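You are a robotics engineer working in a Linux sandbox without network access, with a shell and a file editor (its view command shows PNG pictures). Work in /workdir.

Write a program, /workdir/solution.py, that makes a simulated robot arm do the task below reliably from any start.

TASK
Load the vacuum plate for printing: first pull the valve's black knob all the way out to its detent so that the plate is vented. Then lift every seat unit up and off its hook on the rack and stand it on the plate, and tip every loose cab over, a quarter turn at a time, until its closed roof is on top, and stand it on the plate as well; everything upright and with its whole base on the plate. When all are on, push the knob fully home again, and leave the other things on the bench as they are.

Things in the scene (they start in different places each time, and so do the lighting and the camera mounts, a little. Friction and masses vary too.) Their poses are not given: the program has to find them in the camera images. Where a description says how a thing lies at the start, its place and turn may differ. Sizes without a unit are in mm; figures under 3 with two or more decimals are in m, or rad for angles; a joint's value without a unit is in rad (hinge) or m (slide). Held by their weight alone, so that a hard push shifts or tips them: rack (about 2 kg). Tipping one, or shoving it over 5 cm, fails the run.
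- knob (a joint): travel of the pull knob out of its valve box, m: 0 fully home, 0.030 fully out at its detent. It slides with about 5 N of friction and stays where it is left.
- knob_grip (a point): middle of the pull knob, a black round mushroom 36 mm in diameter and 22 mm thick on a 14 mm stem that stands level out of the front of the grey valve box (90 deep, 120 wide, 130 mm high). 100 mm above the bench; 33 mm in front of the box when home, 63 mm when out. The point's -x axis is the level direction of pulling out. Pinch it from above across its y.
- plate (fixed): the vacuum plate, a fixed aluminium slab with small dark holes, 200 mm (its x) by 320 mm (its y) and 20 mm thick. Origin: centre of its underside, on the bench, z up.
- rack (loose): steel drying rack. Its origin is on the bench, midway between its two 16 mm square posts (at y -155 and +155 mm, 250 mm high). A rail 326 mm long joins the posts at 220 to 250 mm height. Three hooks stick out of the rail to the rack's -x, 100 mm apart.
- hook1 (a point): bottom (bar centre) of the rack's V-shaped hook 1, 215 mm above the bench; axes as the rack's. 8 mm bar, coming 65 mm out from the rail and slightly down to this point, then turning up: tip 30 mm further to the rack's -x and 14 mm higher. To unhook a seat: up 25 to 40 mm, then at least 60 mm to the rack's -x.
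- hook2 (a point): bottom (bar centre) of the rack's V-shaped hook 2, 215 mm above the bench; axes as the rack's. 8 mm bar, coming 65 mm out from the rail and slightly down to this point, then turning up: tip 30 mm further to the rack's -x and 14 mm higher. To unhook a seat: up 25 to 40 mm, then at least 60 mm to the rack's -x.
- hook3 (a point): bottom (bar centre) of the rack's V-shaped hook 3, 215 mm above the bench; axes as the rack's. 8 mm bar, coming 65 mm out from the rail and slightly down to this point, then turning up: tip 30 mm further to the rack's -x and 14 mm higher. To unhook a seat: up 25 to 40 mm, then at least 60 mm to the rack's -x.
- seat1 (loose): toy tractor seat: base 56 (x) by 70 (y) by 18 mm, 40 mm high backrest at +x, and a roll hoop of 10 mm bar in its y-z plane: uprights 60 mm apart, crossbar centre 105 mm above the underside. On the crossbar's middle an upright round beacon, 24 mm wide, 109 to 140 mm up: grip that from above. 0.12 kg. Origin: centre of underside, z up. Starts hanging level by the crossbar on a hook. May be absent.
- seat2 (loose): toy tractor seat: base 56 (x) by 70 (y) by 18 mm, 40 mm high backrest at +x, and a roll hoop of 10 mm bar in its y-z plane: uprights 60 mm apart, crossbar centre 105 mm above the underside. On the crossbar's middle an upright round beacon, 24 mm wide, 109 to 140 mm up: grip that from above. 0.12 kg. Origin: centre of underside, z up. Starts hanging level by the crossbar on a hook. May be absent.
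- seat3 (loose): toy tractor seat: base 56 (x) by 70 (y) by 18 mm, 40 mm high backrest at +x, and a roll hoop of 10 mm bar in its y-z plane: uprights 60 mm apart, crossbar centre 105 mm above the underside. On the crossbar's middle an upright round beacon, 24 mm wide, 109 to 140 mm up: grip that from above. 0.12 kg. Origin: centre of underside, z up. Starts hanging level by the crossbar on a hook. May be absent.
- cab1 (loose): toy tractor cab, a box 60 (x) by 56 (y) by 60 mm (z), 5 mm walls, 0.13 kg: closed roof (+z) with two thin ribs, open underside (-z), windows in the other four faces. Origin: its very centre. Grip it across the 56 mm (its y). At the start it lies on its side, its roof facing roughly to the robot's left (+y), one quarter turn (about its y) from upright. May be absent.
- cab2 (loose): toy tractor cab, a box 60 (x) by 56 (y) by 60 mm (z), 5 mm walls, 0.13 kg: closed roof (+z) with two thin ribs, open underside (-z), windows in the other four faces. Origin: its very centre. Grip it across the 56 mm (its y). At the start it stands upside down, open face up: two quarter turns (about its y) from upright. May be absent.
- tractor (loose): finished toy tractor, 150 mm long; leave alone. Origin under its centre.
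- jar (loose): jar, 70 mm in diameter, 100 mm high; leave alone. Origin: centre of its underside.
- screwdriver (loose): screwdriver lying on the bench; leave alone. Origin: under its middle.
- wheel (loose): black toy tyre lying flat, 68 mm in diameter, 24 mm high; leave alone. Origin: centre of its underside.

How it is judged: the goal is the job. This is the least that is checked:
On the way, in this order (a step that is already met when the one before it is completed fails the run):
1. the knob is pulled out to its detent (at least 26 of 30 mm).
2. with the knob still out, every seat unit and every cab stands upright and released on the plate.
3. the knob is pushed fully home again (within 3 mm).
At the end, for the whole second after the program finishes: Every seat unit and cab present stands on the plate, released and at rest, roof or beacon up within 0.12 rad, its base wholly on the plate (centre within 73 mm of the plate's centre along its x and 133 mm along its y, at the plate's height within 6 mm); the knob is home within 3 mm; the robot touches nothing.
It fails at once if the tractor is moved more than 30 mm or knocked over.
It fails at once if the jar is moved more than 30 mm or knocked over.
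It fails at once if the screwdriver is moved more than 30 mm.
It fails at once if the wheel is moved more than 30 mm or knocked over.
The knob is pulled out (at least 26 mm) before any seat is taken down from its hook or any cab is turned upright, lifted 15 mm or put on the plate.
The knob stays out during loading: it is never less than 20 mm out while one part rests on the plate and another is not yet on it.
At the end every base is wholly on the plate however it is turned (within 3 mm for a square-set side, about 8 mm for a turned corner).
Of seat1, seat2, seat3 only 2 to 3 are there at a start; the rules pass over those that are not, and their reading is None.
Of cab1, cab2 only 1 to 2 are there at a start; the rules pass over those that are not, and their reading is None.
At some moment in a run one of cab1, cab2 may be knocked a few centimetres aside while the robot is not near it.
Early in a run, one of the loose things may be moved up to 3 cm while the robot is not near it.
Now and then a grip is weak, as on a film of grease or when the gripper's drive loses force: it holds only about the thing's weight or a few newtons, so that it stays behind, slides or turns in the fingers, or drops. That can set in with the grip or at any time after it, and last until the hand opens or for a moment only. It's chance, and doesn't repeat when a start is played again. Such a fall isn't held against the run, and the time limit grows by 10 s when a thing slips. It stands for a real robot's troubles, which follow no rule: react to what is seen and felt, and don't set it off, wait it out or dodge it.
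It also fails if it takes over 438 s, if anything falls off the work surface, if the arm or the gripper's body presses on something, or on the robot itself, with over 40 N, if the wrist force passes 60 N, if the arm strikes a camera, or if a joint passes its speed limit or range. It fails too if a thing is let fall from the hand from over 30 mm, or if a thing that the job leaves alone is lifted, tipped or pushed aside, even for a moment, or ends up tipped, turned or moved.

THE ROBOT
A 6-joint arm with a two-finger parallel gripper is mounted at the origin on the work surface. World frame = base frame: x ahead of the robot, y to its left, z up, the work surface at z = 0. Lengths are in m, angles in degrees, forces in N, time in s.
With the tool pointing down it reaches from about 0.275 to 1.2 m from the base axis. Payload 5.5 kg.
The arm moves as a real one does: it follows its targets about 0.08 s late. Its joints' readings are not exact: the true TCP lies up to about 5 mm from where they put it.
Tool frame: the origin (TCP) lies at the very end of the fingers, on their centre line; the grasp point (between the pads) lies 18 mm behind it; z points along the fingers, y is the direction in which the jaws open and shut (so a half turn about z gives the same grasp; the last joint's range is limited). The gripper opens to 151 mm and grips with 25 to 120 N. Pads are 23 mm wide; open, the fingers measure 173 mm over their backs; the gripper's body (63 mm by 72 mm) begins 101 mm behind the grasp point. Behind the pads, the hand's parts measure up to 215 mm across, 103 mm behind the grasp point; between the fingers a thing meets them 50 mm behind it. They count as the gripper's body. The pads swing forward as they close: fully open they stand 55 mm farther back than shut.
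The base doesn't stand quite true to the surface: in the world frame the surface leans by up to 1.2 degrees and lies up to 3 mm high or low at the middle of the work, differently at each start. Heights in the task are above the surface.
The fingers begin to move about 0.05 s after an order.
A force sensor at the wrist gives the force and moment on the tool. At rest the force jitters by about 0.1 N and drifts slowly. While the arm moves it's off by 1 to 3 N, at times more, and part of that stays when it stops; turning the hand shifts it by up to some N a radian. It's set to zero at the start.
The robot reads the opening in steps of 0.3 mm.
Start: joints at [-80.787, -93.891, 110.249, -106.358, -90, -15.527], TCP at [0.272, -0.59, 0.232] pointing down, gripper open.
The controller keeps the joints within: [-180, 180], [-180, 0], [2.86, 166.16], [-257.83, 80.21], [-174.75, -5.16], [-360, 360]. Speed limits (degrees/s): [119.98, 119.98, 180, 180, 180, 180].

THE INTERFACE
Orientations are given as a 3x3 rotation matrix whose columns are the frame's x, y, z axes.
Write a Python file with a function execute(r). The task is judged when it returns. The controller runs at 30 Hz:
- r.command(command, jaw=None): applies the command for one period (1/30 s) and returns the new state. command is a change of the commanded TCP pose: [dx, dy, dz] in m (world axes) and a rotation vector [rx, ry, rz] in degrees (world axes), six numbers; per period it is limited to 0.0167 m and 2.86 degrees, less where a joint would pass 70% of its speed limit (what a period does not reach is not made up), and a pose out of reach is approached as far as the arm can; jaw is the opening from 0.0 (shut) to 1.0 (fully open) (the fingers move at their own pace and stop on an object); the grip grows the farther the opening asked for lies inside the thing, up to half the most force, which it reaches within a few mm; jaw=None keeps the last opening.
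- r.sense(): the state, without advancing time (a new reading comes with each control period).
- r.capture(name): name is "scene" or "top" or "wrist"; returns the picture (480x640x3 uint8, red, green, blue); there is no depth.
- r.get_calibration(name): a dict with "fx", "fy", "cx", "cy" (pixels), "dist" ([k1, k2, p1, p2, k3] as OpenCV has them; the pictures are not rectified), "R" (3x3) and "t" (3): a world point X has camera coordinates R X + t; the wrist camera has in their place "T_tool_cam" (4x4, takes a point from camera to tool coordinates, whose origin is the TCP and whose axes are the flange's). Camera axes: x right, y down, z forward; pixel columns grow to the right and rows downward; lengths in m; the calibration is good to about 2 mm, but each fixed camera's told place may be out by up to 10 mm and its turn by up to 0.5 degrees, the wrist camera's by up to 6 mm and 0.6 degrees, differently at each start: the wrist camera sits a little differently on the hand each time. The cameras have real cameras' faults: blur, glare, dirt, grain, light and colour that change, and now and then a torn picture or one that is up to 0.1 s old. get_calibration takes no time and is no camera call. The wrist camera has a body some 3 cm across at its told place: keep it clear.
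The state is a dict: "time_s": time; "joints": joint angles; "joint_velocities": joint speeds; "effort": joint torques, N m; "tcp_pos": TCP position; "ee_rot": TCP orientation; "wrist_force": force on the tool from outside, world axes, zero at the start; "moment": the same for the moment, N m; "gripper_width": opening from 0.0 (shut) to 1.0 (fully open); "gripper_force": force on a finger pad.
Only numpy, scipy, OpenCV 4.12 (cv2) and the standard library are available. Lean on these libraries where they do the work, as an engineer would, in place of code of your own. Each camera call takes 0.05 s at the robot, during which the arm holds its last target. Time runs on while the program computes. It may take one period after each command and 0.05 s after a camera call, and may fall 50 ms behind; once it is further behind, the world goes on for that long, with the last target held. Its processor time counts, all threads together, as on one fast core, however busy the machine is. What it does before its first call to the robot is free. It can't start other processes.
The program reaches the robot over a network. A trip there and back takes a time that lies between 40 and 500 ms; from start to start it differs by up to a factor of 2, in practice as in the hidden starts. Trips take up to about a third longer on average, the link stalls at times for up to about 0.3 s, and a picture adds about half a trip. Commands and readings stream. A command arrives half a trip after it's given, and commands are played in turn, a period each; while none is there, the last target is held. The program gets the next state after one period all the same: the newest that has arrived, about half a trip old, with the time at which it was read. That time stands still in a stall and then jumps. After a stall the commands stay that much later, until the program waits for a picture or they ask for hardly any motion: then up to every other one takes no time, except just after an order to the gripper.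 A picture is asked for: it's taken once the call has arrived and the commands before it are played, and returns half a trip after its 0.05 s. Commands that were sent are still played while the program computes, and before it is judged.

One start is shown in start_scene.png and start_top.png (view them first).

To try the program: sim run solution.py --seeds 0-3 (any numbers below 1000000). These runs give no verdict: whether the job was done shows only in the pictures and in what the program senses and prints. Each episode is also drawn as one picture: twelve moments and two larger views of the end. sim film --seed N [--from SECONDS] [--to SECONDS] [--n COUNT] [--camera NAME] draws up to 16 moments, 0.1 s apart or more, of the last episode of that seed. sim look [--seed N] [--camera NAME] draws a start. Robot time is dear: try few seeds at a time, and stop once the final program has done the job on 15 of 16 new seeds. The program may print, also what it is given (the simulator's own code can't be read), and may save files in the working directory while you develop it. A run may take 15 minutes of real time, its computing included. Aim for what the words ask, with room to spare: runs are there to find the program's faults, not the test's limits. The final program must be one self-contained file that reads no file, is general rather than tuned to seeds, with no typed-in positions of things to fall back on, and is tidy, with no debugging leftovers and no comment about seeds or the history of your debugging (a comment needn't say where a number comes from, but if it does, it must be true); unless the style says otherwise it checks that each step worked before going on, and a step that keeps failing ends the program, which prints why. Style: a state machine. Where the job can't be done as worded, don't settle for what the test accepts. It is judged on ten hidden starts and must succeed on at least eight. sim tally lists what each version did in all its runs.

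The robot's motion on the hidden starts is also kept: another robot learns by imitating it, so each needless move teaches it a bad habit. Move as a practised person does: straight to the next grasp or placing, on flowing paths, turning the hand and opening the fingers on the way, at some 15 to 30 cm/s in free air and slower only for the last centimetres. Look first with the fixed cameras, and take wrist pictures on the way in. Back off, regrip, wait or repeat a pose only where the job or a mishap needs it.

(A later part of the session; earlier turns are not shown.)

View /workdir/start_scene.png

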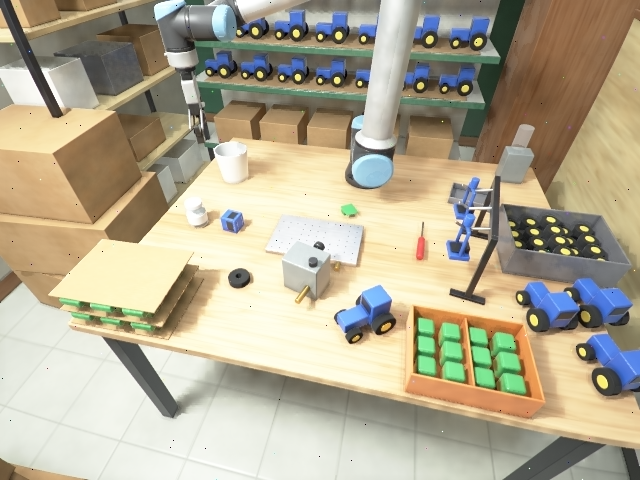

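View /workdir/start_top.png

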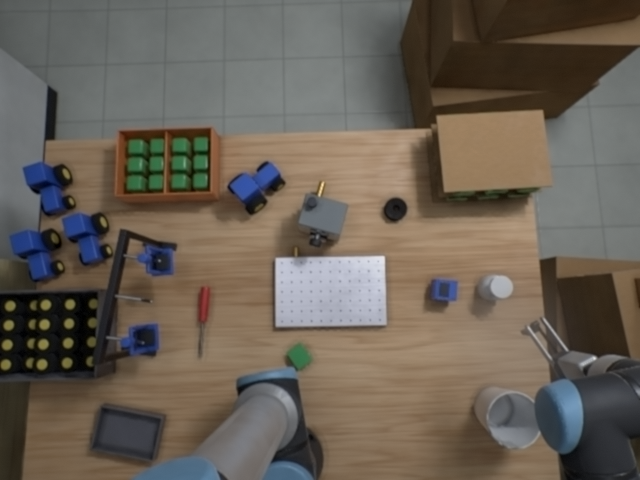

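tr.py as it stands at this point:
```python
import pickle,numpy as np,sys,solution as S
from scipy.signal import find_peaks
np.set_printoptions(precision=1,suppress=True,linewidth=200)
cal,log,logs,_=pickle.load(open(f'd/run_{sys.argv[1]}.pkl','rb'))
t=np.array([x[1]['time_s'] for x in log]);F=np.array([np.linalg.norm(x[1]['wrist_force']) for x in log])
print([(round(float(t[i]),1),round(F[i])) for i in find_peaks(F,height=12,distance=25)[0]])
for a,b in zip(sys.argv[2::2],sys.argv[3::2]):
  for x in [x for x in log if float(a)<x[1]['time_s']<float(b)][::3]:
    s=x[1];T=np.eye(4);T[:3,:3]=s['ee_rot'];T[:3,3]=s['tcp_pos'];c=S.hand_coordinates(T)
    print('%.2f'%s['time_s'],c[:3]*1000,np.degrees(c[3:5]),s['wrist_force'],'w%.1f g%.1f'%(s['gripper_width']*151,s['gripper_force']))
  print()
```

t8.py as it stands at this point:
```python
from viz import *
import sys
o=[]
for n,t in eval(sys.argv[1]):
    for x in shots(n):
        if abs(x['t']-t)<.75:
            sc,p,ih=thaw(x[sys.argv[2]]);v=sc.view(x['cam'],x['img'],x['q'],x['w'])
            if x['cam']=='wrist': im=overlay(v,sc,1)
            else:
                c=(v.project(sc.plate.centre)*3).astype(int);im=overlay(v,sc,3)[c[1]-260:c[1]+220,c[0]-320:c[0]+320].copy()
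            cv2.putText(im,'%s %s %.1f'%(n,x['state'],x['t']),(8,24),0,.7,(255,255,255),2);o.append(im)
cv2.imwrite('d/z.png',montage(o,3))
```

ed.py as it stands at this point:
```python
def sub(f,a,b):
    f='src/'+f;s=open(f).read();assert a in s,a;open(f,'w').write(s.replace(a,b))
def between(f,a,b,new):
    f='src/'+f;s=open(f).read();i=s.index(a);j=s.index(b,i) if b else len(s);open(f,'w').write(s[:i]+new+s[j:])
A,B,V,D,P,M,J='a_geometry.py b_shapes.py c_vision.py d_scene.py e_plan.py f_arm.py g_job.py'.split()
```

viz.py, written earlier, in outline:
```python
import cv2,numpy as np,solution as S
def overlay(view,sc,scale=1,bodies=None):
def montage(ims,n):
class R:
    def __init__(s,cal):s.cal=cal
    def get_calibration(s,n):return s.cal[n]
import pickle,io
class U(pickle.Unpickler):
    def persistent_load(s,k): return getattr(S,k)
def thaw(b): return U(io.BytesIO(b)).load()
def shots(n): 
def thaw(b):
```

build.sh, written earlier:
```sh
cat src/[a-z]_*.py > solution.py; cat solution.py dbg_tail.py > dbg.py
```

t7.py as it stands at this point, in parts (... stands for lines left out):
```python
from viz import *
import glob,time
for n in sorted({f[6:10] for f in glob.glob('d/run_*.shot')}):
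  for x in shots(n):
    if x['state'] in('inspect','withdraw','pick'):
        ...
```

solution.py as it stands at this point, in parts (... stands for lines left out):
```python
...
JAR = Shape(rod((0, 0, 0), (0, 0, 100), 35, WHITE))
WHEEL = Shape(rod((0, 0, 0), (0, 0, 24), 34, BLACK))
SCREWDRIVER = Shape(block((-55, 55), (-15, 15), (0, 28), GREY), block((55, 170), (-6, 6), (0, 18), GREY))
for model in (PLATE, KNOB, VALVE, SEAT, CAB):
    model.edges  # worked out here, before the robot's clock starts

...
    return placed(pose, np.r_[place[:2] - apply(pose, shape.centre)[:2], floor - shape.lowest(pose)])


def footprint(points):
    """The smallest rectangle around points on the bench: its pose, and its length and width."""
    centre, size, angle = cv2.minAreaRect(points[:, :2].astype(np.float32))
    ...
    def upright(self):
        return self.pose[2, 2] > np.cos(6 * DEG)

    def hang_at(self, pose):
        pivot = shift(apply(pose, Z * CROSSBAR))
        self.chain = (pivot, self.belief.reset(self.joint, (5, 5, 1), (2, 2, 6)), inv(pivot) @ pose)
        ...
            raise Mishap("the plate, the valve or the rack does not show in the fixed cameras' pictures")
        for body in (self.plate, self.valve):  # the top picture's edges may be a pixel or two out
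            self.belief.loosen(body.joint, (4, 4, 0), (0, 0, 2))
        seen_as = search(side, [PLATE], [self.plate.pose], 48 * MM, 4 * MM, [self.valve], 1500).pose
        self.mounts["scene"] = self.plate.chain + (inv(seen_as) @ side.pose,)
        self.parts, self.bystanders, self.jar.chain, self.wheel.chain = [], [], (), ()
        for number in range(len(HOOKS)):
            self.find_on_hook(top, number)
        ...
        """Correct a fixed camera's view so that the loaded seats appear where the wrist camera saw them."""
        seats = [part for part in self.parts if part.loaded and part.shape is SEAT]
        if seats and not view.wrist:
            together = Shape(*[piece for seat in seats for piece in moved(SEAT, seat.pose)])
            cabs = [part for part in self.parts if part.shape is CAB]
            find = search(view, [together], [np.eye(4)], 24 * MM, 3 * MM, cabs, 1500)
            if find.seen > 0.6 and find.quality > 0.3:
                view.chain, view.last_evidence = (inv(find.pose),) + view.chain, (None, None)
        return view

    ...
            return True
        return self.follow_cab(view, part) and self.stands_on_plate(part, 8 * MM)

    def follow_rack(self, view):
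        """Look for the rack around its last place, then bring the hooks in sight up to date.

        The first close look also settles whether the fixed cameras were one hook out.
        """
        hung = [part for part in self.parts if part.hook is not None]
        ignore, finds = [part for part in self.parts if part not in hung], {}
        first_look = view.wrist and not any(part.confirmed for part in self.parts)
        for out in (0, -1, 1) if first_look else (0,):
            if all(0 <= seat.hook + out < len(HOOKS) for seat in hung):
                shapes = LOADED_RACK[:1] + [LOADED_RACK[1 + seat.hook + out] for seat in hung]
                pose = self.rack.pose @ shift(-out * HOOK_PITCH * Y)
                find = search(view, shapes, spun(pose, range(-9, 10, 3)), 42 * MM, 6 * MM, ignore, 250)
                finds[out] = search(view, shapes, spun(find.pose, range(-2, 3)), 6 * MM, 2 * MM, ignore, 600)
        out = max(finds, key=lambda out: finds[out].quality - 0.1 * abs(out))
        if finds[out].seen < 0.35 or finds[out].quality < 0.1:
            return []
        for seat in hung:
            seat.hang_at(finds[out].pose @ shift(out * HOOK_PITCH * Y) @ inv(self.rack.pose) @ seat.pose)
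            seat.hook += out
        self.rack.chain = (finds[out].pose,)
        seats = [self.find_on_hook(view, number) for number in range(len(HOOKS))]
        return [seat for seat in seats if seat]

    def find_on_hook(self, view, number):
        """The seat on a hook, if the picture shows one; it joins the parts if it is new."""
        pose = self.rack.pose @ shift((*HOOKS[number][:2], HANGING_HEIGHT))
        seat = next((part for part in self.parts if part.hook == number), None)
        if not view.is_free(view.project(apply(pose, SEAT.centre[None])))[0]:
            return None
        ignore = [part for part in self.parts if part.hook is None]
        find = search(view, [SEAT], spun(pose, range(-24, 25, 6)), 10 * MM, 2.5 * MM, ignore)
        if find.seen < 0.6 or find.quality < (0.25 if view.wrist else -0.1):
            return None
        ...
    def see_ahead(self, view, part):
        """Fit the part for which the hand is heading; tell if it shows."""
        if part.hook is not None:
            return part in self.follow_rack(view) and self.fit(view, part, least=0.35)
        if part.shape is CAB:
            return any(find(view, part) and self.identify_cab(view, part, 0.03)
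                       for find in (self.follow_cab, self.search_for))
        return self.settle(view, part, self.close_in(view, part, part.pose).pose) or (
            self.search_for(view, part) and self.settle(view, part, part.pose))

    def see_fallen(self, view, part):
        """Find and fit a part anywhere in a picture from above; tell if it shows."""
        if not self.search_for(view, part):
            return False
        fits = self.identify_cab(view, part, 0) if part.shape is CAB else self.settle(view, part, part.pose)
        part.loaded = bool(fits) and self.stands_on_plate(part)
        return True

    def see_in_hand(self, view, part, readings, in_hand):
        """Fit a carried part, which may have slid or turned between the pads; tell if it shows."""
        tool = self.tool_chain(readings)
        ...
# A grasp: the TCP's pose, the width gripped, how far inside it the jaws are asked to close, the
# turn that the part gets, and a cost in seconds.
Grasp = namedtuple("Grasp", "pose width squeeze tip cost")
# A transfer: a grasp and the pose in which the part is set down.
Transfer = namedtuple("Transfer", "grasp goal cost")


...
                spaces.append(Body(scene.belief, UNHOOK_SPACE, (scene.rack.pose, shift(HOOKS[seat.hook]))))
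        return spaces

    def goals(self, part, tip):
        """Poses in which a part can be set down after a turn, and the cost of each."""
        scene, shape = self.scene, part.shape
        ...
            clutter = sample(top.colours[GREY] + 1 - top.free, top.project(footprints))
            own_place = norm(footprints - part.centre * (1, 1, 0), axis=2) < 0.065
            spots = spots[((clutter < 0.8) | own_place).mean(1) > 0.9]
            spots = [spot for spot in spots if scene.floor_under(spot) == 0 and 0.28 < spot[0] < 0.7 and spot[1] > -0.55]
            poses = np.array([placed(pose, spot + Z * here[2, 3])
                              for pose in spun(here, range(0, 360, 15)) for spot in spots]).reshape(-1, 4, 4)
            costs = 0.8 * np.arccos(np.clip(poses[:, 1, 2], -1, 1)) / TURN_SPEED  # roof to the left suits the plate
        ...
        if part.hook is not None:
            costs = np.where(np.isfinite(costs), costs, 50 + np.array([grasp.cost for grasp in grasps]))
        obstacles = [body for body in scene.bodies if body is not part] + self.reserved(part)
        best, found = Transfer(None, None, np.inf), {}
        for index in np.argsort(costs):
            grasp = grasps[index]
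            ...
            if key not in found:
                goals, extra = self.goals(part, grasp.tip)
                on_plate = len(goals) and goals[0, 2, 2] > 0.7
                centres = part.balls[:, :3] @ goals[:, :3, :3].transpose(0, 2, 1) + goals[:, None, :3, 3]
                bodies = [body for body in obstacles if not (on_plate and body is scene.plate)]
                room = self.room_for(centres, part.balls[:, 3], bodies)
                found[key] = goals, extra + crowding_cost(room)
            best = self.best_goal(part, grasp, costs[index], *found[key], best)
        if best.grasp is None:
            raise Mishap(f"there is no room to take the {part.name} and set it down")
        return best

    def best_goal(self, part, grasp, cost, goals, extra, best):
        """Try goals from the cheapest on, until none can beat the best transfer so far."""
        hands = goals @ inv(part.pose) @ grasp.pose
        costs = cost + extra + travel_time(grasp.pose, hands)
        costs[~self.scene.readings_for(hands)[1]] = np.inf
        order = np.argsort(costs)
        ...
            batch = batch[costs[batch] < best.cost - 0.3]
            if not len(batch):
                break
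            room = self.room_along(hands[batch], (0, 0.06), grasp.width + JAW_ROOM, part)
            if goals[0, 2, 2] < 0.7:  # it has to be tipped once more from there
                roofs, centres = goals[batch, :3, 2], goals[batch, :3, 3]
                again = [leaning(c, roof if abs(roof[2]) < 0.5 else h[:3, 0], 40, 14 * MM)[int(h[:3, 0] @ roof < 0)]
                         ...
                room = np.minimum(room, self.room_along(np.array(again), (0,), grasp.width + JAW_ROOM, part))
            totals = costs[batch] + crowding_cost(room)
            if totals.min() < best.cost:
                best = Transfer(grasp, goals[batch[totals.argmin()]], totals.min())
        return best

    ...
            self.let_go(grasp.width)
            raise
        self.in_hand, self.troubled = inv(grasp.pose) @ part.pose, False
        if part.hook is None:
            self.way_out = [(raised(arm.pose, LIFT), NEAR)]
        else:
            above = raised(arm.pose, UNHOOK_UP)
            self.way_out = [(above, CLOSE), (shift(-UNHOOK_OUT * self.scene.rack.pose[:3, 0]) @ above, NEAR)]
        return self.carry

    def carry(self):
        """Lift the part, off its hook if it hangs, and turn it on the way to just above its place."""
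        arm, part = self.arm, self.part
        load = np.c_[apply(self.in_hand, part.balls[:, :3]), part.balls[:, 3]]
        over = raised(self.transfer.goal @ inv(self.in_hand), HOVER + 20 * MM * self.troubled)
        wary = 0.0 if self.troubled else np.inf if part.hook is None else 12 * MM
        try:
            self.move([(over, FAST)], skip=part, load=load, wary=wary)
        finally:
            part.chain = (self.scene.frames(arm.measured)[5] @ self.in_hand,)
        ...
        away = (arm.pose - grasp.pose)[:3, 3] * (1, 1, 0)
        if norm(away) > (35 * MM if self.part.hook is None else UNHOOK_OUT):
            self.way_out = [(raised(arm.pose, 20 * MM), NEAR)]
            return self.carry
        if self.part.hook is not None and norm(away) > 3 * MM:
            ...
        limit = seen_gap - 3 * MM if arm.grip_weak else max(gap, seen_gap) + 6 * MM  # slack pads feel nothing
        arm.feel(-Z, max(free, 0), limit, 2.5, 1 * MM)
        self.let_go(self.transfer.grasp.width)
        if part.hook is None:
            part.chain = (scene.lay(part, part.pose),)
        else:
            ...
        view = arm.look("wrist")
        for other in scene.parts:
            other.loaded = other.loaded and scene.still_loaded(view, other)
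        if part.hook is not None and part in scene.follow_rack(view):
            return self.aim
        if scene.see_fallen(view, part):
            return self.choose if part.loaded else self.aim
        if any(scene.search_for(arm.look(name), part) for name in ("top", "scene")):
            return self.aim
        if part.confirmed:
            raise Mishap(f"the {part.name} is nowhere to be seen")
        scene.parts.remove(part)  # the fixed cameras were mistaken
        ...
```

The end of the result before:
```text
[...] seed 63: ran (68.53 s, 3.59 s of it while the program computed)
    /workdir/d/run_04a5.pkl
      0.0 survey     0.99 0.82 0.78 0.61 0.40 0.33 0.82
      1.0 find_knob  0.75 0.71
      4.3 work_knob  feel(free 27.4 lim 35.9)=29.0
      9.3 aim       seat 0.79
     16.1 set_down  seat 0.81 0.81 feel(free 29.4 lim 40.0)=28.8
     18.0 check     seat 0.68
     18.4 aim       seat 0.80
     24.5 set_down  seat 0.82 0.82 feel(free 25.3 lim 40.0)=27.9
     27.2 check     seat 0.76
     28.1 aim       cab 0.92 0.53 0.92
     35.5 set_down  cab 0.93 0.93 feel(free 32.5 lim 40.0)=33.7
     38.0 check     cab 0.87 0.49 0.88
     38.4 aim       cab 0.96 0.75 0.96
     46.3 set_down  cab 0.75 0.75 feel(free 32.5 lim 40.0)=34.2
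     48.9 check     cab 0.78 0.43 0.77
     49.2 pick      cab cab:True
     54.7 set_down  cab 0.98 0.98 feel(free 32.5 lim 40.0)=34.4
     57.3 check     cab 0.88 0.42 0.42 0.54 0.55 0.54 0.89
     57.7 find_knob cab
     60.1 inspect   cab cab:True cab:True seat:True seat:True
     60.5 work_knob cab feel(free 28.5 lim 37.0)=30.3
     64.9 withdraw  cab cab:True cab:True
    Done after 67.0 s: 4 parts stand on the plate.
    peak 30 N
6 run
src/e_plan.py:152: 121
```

```bash
cd /workdir && python3 tr.py ce7b 33 38; python3 t8.py "[('ce7b',29.5),('ce7b',32.5),('ce7b',33.5),('027c',.4),('027c',9.7),('027c',13),('027c',22.4),('027c',31.4),('027c',32.6)]" after; sim film --seed 60 --from 34 --to 37.1 --n 8 --camera wrist; sim film --seed 60 --from 34 --to 37.1 --n 8 --camera scene
```

View /workdir/d/z.png

```text
[(8.7, 22)]
33.15 [ 585.9 -310.2   85.8] [-77.3  55.2] [ 0.2  0.3 -0.5] w76.0 g0.0
33.48 [ 585.9 -310.2   85.8] [-77.3  55.2] [ 0.2  0.5 -0.7] w76.0 g0.0
33.59 [ 585.9 -310.2   85.8] [-77.3  55.2] [ 0.1  0.5 -0.7] w76.0 g0.0
33.69 [ 585.9 -310.1   85.8] [-77.4  55.2] [ 0.4  0.5 -0.8] w76.0 g0.0
33.78 [ 585.5 -309.2   85.4] [-78.4  55.1] [ 1.1  0.1 -0.6] w76.0 g0.0
33.88 [ 583.9 -306.2   84.3] [-81.8  54.7] [ 1.7  0.  -0.4] w76.0 g0.0
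33.99 [ 580.5 -300.6   82.4] [-88.2  53.9] [ 0.9 -0.9  0.1] w76.0 g0.0
34.09 [ 576.8 -294.4   80.5] [-95.3  53.1] [ 0.3 -0.9 -0.3] w76.0 g0.0
34.19 [ 573.1 -288.1   78.5] [-102.5   52.3] [-1.  -0.8 -1.4] w76.0 g0.0
34.27 [ 570.1 -282.8   76.8] [-108.5   51.6] [-0.9 -0.7 -0.9] w76.0 g0.0
34.39 [ 566.  -275.4   74.4] [-116.9   50.6] [ 0.6 -0.1 -0.7] w76.0 g0.0
34.49 [ 562.4 -269.2   72.3] [-124.2   49.8] [-0.6 -0.7 -0.3] w76.0 g0.0
34.59 [ 558.8 -262.9   70.1] [-131.4   48.9] [-0.9 -0.  -0.5] w76.0 g0.0
34.68 [ 555.6 -257.1   68.1] [-138.    48.2] [-0.9 -0.2 -1. ] w76.0 g0.0
34.79 [ 551.7 -250.3   65.7] [-145.7   47.2] [-1.4  0.1 -0.6] w76.0 g0.0
34.89 [ 548.1 -244.    63.4] [-152.9   46.4] [-1.4 -0.1  0.2] w76.0 g0.0
34.98 [ 545.4 -238.3   61. ] [-159.    45.7] [-0.9  1.7 -0.7] w76.0 g0.0
35.08 [ 544.8 -233.1   57.9] [-163.8   45.3] [-1.   2.4 -0.3] w76.0 g0.0
35.19 [ 548.3 -229.9   53. ] [-166.    45.1] [-0.9  0.5 -0.4] w76.0 g0.0
35.27 [ 553.  -228.7   48.3] [-166.4   45.1] [-0.7  0.4 -0.8] w76.0 g0.0
35.39 [ 560.1 -227.2   41.1] [-166.5   45.1] [-0.8 -0.1 -0.9] w76.0 g0.0
35.49 [ 566.3 -225.8   34.8] [-166.5   45.1] [-0.6  0.  -0.3] w76.0 g0.0
35.59 [ 572.4 -224.3   28.6] [-166.5   45.1] [-0.  -0.3 -0.9] w76.0 g0.0
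35.68 [ 577.3 -223.1   23.5] [-166.5   45.1] [-0.2  0.  -0.9] w76.0 g0.0
35.78 [ 580.7 -222.1   19.9] [-166.5   45.1] [-0.3 -0.1 -0.9] w76.0 g0.0
35.88 [ 582.  -221.8   18.7] [-166.5   45.1] [-0.6  0.1 -0.9] w76.0 g0.0
35.98 [ 582.2 -221.8   18.5] [-166.5   45.1] [-0.3 -0.  -0.9] w73.4 g0.0
36.08 [ 582.2 -221.8   18.5] [-166.5   45.1] [-0.6  0.1 -0.7] w61.5 g0.0
36.18 [ 582.2 -221.8   18.5] [-166.5   45.1] [-0.7  0.  -0.8] w57.3 g0.0
36.28 [ 582.2 -221.8   18.6] [-166.5   45.1] [-0.9  0.2  0.5] w55.8 g18.5
36.38 [ 582.2 -221.8   18.6] [-166.5   45.1] [-0.5  0.1  0.3] w55.8 g18.5
36.48 [ 582.2 -221.8   18.6] [-166.5   45.1] [-0.7  0.2  0.3] w55.8 g18.5
36.58 [ 582.2 -221.8   18.6] [-166.5   45.1] [-0.4  0.2 -0.2] w55.8 g18.5
36.68 [ 582.1 -221.8   18.9] [-166.5   45.1] [-0.4 -0.1 -2.4] w55.8 g18.6
36.79 [ 582.  -221.8   22.8] [-166.5   45.1] [-0.8  0.4 -2.7] w55.8 g18.6
36.89 [ 582.1 -221.9   32.5] [-166.6   45.1] [-0.6 -0.2 -3.2] w55.8 g18.6
36.98 [ 581.7 -222.4   43.8] [-166.6   44.6] [ -0.6  -1.1 -28.9] w55.8 g22.5

picture: /workdir/pics/part_2_60.png
picture: /workdir/pics/part_3_60.png
```

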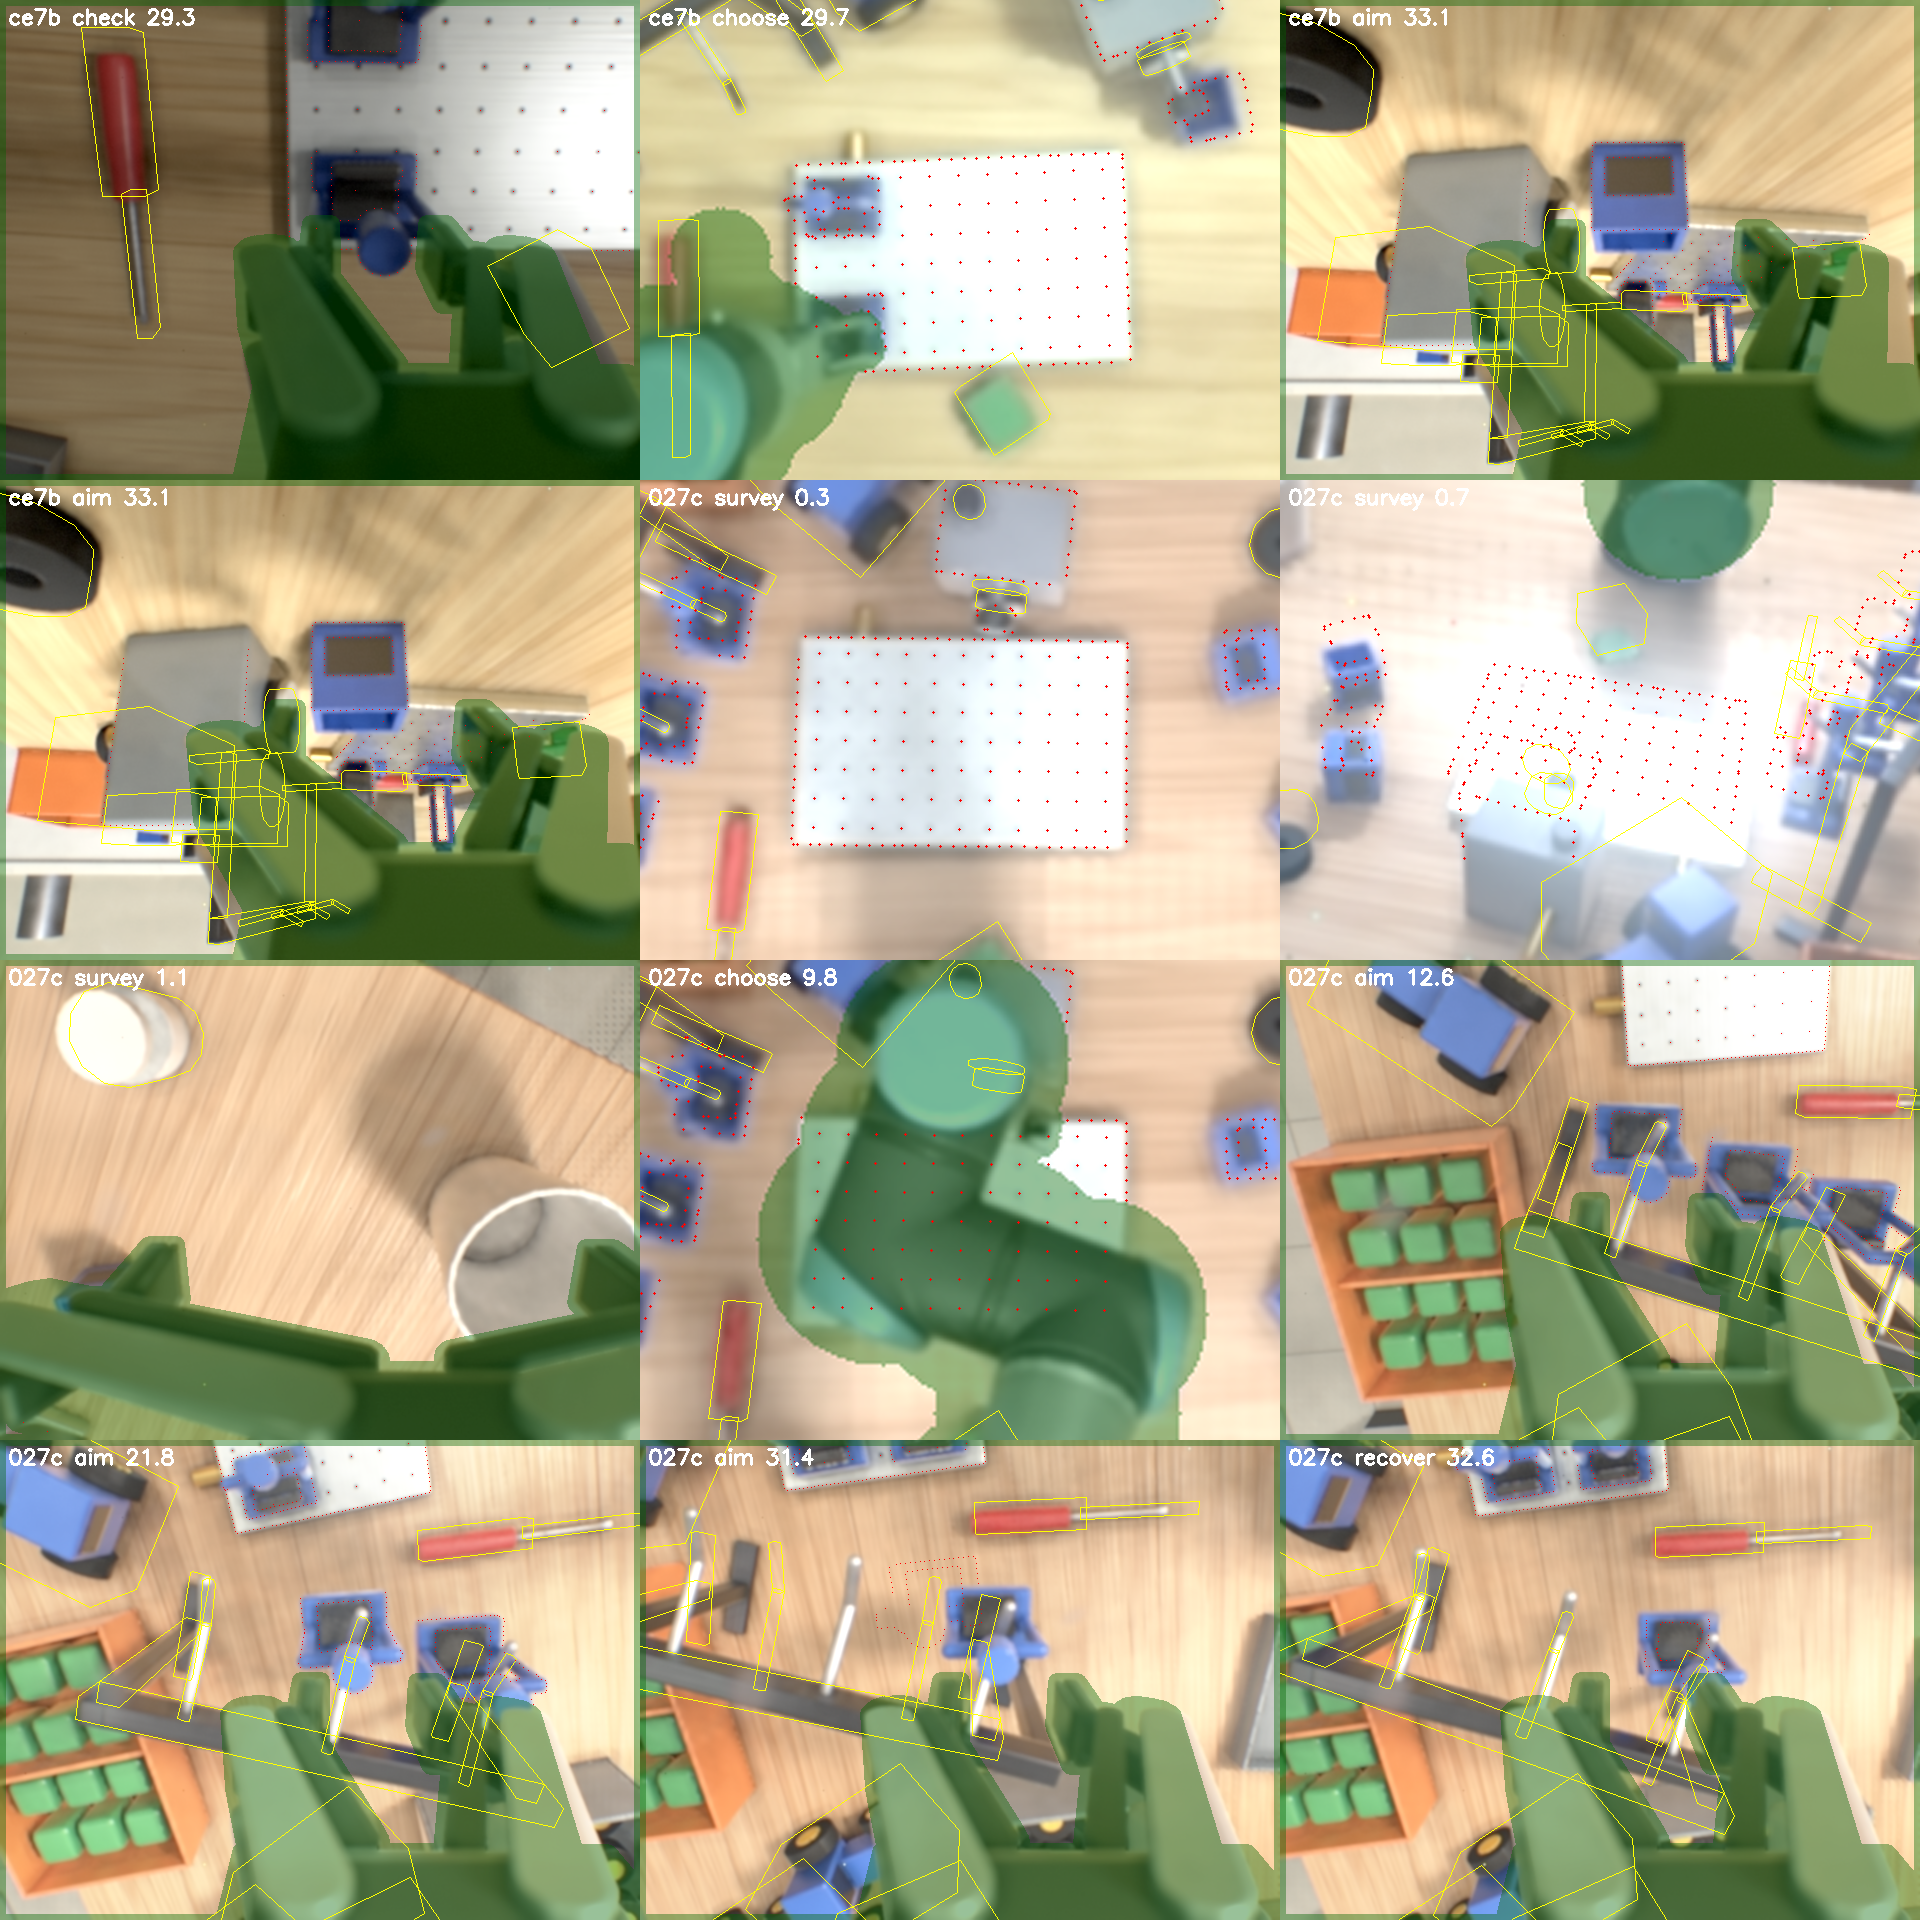

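```bash
cd /workdir && python3 - <<'E'
from ed import *
between(D,'    def follow_rack','    def find_on_hook','''    def follow_rack(self, view):
        """Look for the hanging seats around their last places, in case the rack was moved.

        The first close look also settles whether the fixed cameras had the rack one hook out.
        """
        hung = [part for part in self.parts if part.hook is not None]
        if not hung:
            return
        middle = np.mean([seat.centre for seat in hung], axis=0)
        poses = spun(np.eye(4), (0, -4, 4, -8, 8) if len(hung) > 1 else (0,), middle)
        find = search(view, [together(hung)], poses, 42 * MM, 3 * MM, set(self.parts) - set(hung), 350 * len(hung))
        if find.seen < 0.3 or find.quality < (0.2 if view.wrist else 0.0):
            return
        for seat in hung:
            seat.hang_at(find.pose @ seat.pose)
        self.rack.chain = (find.pose @ self.rack.pose,)
        if view.wrist and not any(part.confirmed for part in self.parts):
            racks = {out: Body(self.belief, RACK, (self.rack.pose @ shift(-out * HOOK_PITCH * Y),))
                     for out in (0, -1, 1) if all(0 <= seat.hook + out < len(HOOKS) for seat in hung)}
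            snaps = {out: snap(view, rack, hung, 9 * MM, range(-4, 5, 2), 32) for out, rack in racks.items()}
            out = max(snaps, key=lambda out: snaps[out][1] - 0.05 * abs(out))
            self.rack.chain = (snaps[out][0],)
            for seat in hung:
                seat.hook += out

''')
sub(D,"spun(pose, range(-24, 25, 6)), 10 * MM, 2.5 * MM, ignore)","spun(pose, range(-24, 25, 6)), 15 * MM, 2.5 * MM, ignore)")
sub(D,"set(self.parts) - set(hung), 350 * len(hung))","loose, 350 * len(hung))")
sub(D,"        if not hung:\n            return\n","        loose = [part for part in self.parts if part.hook is None]\n        if not hung:\n            return\n")
sub(D,"def footprint(",'''def together(bodies):
    """Several bodies as one shape, in the bench's frame."""
    return Shape(*[piece for body in bodies for piece in moved(body.shape, body.pose)])


def footprint(''')
between(D,"            together = Shape(","                view.chain, view.last","""            cabs = [part for part in self.parts if part.shape is CAB]
            find = search(view, [together(seats)], [np.eye(4)], 45 * MM, 3 * MM, cabs, 1200)
            if find.seen > 0.6 and find.quality > 0:
""")
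between(D,"        seen_as = search(side","        self.parts, self.bystanders, self.jar","")
sub(D,"            return part in self.follow_rack(view) and self.fit(view, part, least=0.35)\n","""            self.follow_rack(view)
            seats = [self.find_on_hook(view, number) for number in range(len(HOOKS))]
            return part in seats and self.fit(view, part, least=0.35)
""")
between(D,"        if not self.search_for(view, part):\n            return False\n        fits","    def see_in_hand","""        hook, pose = part.hook, part.pose
        if self.search_for(view, part) and (
                self.identify_cab(view, part, 0) if part.shape is CAB else self.settle(view, part, part.pose, 0.55)):
            return True
        part.hook, part.chain = hook, (pose,)
        return False

""")
sub(B,"for model in (PLATE, KNOB, VALVE, SEAT, CAB):","for model in (PLATE, KNOB, VALVE, RACK, SEAT, CAB):")
between(J,"        if part.hook is not None and part in scene.follow_rack","        if part.confirmed:","""        if part.hook is not None and scene.find_on_hook(view, part.hook):
            return self.aim
        if scene.see_fallen(view, part):
            part.loaded = scene.stands_on_plate(part)
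            return self.choose if part.loaded else self.aim
        for name in ("top", "scene"):
            view = arm.look(name)
            if (part.hook is not None and scene.find_on_hook(view, part.hook)) or scene.search_for(view, part):
                return self.aim
""")
# way out
sub(P,'''# A transfer: a grasp and the pose in which the part is set down.
Transfer = namedtuple("Transfer", "grasp goal cost")''','''# A transfer: a grasp, the waypoints that take the part from its place, and the pose in which it is set down.
Transfer = namedtuple("Transfer", "grasp way_out goal cost")''')
sub(P,"Transfer(None, None, np.inf)","Transfer(None, None, None, np.inf)")
sub(P,"    def goals(self",'''    def way_out(self, part, grasp):
        """Waypoints that unhook or lift a part, first drawing it from under what is in the way; and a cost."""
        hand = grasp.pose
        if part.hook is not None:
            above = raised(hand, UNHOOK_UP)
            return [(above, CLOSE), (shift(-UNHOOK_OUT * self.scene.rack.pose[:3, 0]) @ above, NEAR)], 0.0

        def room(moves):
            readings, usable = self.scene.readings_for(np.array([shift(move) @ hand for move in moves]))
            load = part.balls_in(inv(hand) @ part.pose)
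            return self.room_at(readings, grasp.width, part, load).min() if usable.all() else -1.0

        low = Z * 8 * MM
        if room(np.outer((0.4, 0.7, 1), Z * LIFT)) > min(room([low]), 12 * MM) - MM:
            return [(raised(hand, LIFT), NEAR)], 0.0
        asides = [turn(Z * angle * DEG)[:3, 0] * far for far in (0.04, 0.07) for angle in range(0, 360, 45)]
        costs = [crowding_cost(room([low + aside / 2, low + aside, aside + Z * LIFT / 2, aside + Z * LIFT]))
                 + norm(aside) / CLOSE for aside in asides]
        aside = asides[np.argmin(costs)]
        return [(shift(low) @ hand, CLOSE / 2), (shift(low + aside) @ hand, CLOSE),
                (shift(aside + Z * LIFT) @ hand, NEAR)], min(costs)

    def goals(self''')
between(P,"                centres = part.balls[:, :3] @ goals","        if best.grasp is None","""                centres = part.balls[:, :3] @ goals[:, :3, :3].transpose(0, 2, 1) + goals[:, None, :3, 3]
                bodies = [body for body in obstacles if not (on_plate and body is scene.plate)]
                room = self.room_for(np.hstack([centres + Z * HOVER, centres]), np.tile(part.balls[:, 3], 2), bodies)
                found[key] = goals, extra + crowding_cost(room)
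            way_out, cost = self.way_out(part, grasp)
            best = self.best_goal(part, Transfer(grasp, way_out, None, costs[index] + cost), *found[key], best)
""")
sub(P,"def best_goal(self, part, grasp, cost, goals, extra, best):","def best_goal(self, part, start, goals, extra, best):")
sub(P,"        hands = goals @ inv(part.pose) @ grasp.pose\n        costs = cost + extra","        grasp = start.grasp\n        hands = goals @ inv(part.pose) @ grasp.pose\n        costs = start.cost + extra")
sub(P,"best = Transfer(grasp, goals[batch[totals.argmin()]], totals.min())","best = start._replace(goal=goals[batch[totals.argmin()]], cost=totals.min())")
sub(P,"            room = self.room_along(hands[batch], (0, 0.06), grasp.width + JAW_ROOM, part)\n","""            room = np.minimum(self.room_along(hands[batch], (0, 0.06), grasp.width + JAW_ROOM, part),
                              self.room_along(raised(hands[batch], HOVER), (0,), grasp.width, part))
""")
sub(P,"""            spots = [spot for spot in spots if scene.floor_under(spot) == 0 and 0.28 < spot[0] < 0.7 and spot[1] > -0.55]
""","""            spots = spots[(scene.floor_under(spots) == 0) & (np.abs(spots[:, 0] - 0.49) < 0.21) & (spots[:, 1] > -0.55)]
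""")
sub(D,"    def hang_at(self, pose):",'''    def balls_in(self, pose):
        """The balls that cover it, when it has some pose."""
        return np.c_[apply(pose, self.balls[:, :3]), self.balls[:, 3]]

    def hang_at(self, pose):''')
between(J,"        if part.hook is None:\n            self.way_out = [(raised(arm.pose, LIFT)","        return self.carry","        self.way_out = self.transfer.way_out\n")
sub(J,"        load = np.c_[apply(self.in_hand, part.balls[:, :3]), part.balls[:, 3]]\n","")
sub(J,"load=load, wary","load=part.balls_in(self.in_hand), wary")
E
sh build.sh; python3 t7.py | grep scene | cut -c1-150;  cat > t11.py <<'E'
from viz import *
import glob,time
o=[]
for n in sorted({f[6:10] for f in glob.glob('d/run_*.shot')}):
  for x in shots(n):
    if x['state'] in('aim','choose') and x['t']<36:
        sc,p,_=thaw(x['before'])
        if (p is None)!=(x['state']=='choose') or (p and p.hook is None): continue
        v=sc.view(x['cam'],x['img'],x['q'],x['w']);r0=sc.rack.pose;L=[];sn,se=S.snap,S.search
        def a(*k): r=sn(*k);L.append('snap%.2f'%r[1]);return r
        def b(*k):
            r=se(*k)
            if k[3]>.04:L.append('q%.2f s%.1f'%(r.quality,r.seen))
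            return r
        S.snap,S.search=a,b;t=time.time();r=sc.see_ahead(v,p) if p else sc.follow_rack(v);t=time.time()-t;S.snap,S.search=sn,se
        print(n,'%.0f'%x['t'],x['cam'],r and round(r,2),L,(1000*(sc.rack.pose-r0)[:2,3]).round(),round(np.degrees(S.heading((np.linalg.inv(r0)@sc.rack.pose)[:3,0]))),len(sc.parts),'%.2fs'%t)
        if p and (x['t']<14 or n=='027c'):o.append(overlay(v,sc)[:400])
cv2.imwrite('d/z.png',cv2.resize(montage(o[:16],4),None,fx=.75,fy=.75))
E
python3 t11.py
```

View /workdir/d/z.png

```text
04a5 61 inspect scene 0.04s [-15.   3.] ['seat q0.86 d4', 'cab q0.90 d6', 'cab q0.80 d3']
04a5 67 withdraw scene 0.04s [-15.   3.] ['seat q0.86 d4', 'cab q0.90 d6', 'cab q0.80 d6']
1362 60 inspect scene 0.06s [-9.  3.] ['seat q0.50 d7', 'seat q0.38 d3', 'cab q0.84 d3']
2246 65 inspect scene 0.06s [-15.   0.] ['seat q0.85 d9', 'seat q0.85 d3', 'cab q0.90 d13']
2246 71 withdraw scene 0.06s [-15.   0.] ['seat q0.85 d9', 'seat q0.85 d3', 'cab q0.81 d9']
6666 61 inspect scene 0.06s [-12.   0.] ['seat q0.72 d4', 'seat q0.79 d3', 'cab q0.92 d12']
918f 61 inspect scene 0.05s [-12.   3.] ['seat q0.80 d6', 'seat q0.74 d7', 'cab q0.15 d28']
918f 73 inspect scene 0.05s [-12.   0.] ['seat q0.79 d6', 'seat q0.73 d6', 'cab q0.76 d4']
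918f 79 withdraw scene 0.06s [-12.   3.] ['seat q0.79 d9', 'seat q0.76 d7', 'cab q0.76 d7']
db44 66 pick scene 0.06s [-9.  0.] ['seat q0.59 d3', 'seat q0.32 d4', 'cab q0.77 d3']
db44 78 inspect scene 0.06s [-6.  0.] ['seat q0.63 d0', 'seat q0.33 d4', 'cab q0.66 d0', 'cab q0.80 d9']
db44 83 inspect scene 0.04s [-6.  0.] ['seat q0.62 d0', 'seat q0.32 d4', 'cab q0.66 d0', 'cab q0.76 d7']
db44 90 withdraw scene 0.05s [-6.  0.] ['seat q0.61 d0', 'seat q0.33 d4', 'cab q0.63 d3', 'cab q0.77 d3']
fa7c 49 inspect scene 0.05s [0. 3.] ['seat q0.59 d9', 'cab q0.83 d9']
fa7c 56 withdraw scene 0.05s [0. 3.] ['seat q0.59 d9', 'cab q0.85 d3']
027c 10 top None ['q0.82 s1.0'] [9. 3.] 0 5 0.11s
027c 13 wrist 0.83 ['q0.50 s0.9', 'snap0.67'] [-2. -2.] 0 5 0.29s
027c 22 wrist 0.78 ['q0.69 s0.9'] [3. 3.] 0 5 0.20s
027c 31 wrist 0.83 ['q0.78 s1.0'] [0. 0.] 0 5 0.14s
04a5 9 top None ['q0.73 s1.0'] [3. 9.] 0 4 0.06s
04a5 12 wrist 0.79 ['q0.59 s1.0', 'snap0.67', 'snap0.56'] [ 0. -2.] 2 4 0.32s
04a5 21 wrist 0.81 ['q0.58 s1.0'] [0. 0.] 0 4 0.14s
1362 9 top None ['q0.84 s1.0'] [-6.  3.] 0 4 0.08s
1362 11 wrist 0.84 ['q0.55 s1.0', 'snap0.77'] [ 1. -2.] 0 4 0.27s
1362 21 wrist 0.88 ['q0.61 s1.0'] [3. 0.] 0 4 0.16s
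1362 30 wrist 0.8 ['q0.76 s1.0'] [0. 0.] 0 4 0.15s
2246 10 top None ['q0.72 s1.0'] [-3.  6.] 0 4 0.08s
2246 13 wrist 0.82 ['q0.39 s1.0', 'snap0.81'] [-1. -7.] 0 4 0.23s
2246 22 wrist 0.79 ['q0.51 s1.0'] [6. 0.] 0 4 0.15s
2246 32 wrist 0.8 ['q0.56 s1.0'] [0. 0.] 0 4 0.14s
47d7 9 top None ['q0.78 s1.0'] [-12.   3.] 0 3 0.06s
47d7 13 wrist 0.69 ['q0.57 s0.8', 'snap0.63', 'snap0.32'] [-3. -8.] 4 3 0.28s
47d7 22 wrist 0.77 ['q0.70 s1.0'] [3. 3.] 0 3 0.15s
58b1 9 top None ['q0.78 s1.0'] [-6.  6.] 0 5 0.10s
58b1 13 wrist 0.86 ['q0.59 s0.9', 'snap0.76'] [4. 2.] 0 5 0.34s
58b1 23 wrist 0.87 ['q0.73 s1.0'] [0. 0.] 0 5 0.21s
58b1 34 wrist 0.86 ['q0.74 s1.0'] [3. 0.] 0 5 0.16s
5bab 9 top None ['q0.45 s1.0'] [-12.  -9.] 0 4 0.09s
5bab 12 wrist 0.81 ['q0.53 s1.0', 'snap0.77'] [-4. -8.] 0 4 0.28s
5bab 23 wrist 0.83 ['q0.53 s1.0'] [6. 0.] 0 4 0.18s
6666 9 top None ['q0.84 s1.0'] [-6.  3.] 0 4 0.07s
6666 12 wrist 0.82 ['q0.57 s1.0', 'snap0.74'] [-5. -1.] 0 4 0.25s
6666 21 wrist 0.84 ['q0.61 s1.0'] [3. 3.] 0 4 0.17s
6666 30 wrist 0.82 ['q0.71 s1.0'] [0. 0.] 0 4 0.15s
6bf1 9 top None ['q0.70 s1.0'] [-9.  3.] 0 3 0.06s
6bf1 13 wrist 0.76 ['q0.58 s0.8', 'snap0.46', 'snap0.74'] [101. -24.] -2 3 0.31s
6bf1 15 wrist 0.81 ['q0.62 s0.7', 'snap0.47', 'snap0.83'] [101. -16.] -2 3 0.26s
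6bf1 24 wrist 0.82 ['q0.73 s1.0'] [0. 0.] 0 3 0.16s
918f 9 top None ['q0.53 s1.0'] [-6.  0.] 0 4 0.09s
918f 12 wrist 0.84 ['q0.58 s1.0', 'snap0.70'] [-8.  0.] 4 4 0.24s
918f 21 wrist 0.86 ['q0.59 s1.0'] [3. 0.] 0 4 0.16s
918f 31 wrist 0.83 ['q0.74 s1.0'] [0. 0.] 0 4 0.14s
ce7b 9 top None ['q0.82 s1.0'] [-12.   3.] 0 3 0.05s
ce7b 12 wrist 0.76 ['q0.51 s1.0', 'snap0.76'] [-1. -1.] 0 3 0.23s
ce7b 22 wrist 0.81 ['q0.64 s1.0'] [3. 3.] 0 3 0.14s
db44 9 top None ['q0.78 s1.0'] [-6.  3.] 0 5 0.07s
db44 12 wrist 0.72 ['q0.58 s0.9', 'snap0.51'] [ 3. -2.] 0 5 0.24s
db44 22 wrist 0.78 ['q0.68 s0.8'] [3. 6.] 0 5 0.19s
db44 33 wrist 0.82 ['q0.73 s1.0'] [3. 0.] 0 5 0.14s
fa7c 10 top None ['q0.75 s1.0'] [ 3. -3.] 0 3 0.05s
fa7c 13 wrist 0.82 ['q0.61 s1.0', 'snap0.72', 'snap0.58'] [-3. -4.] 4 3 0.26s
fa7c 24 wrist 0.85 ['q0.64 s1.0'] [6. 3.] 0 3 0.14s
```

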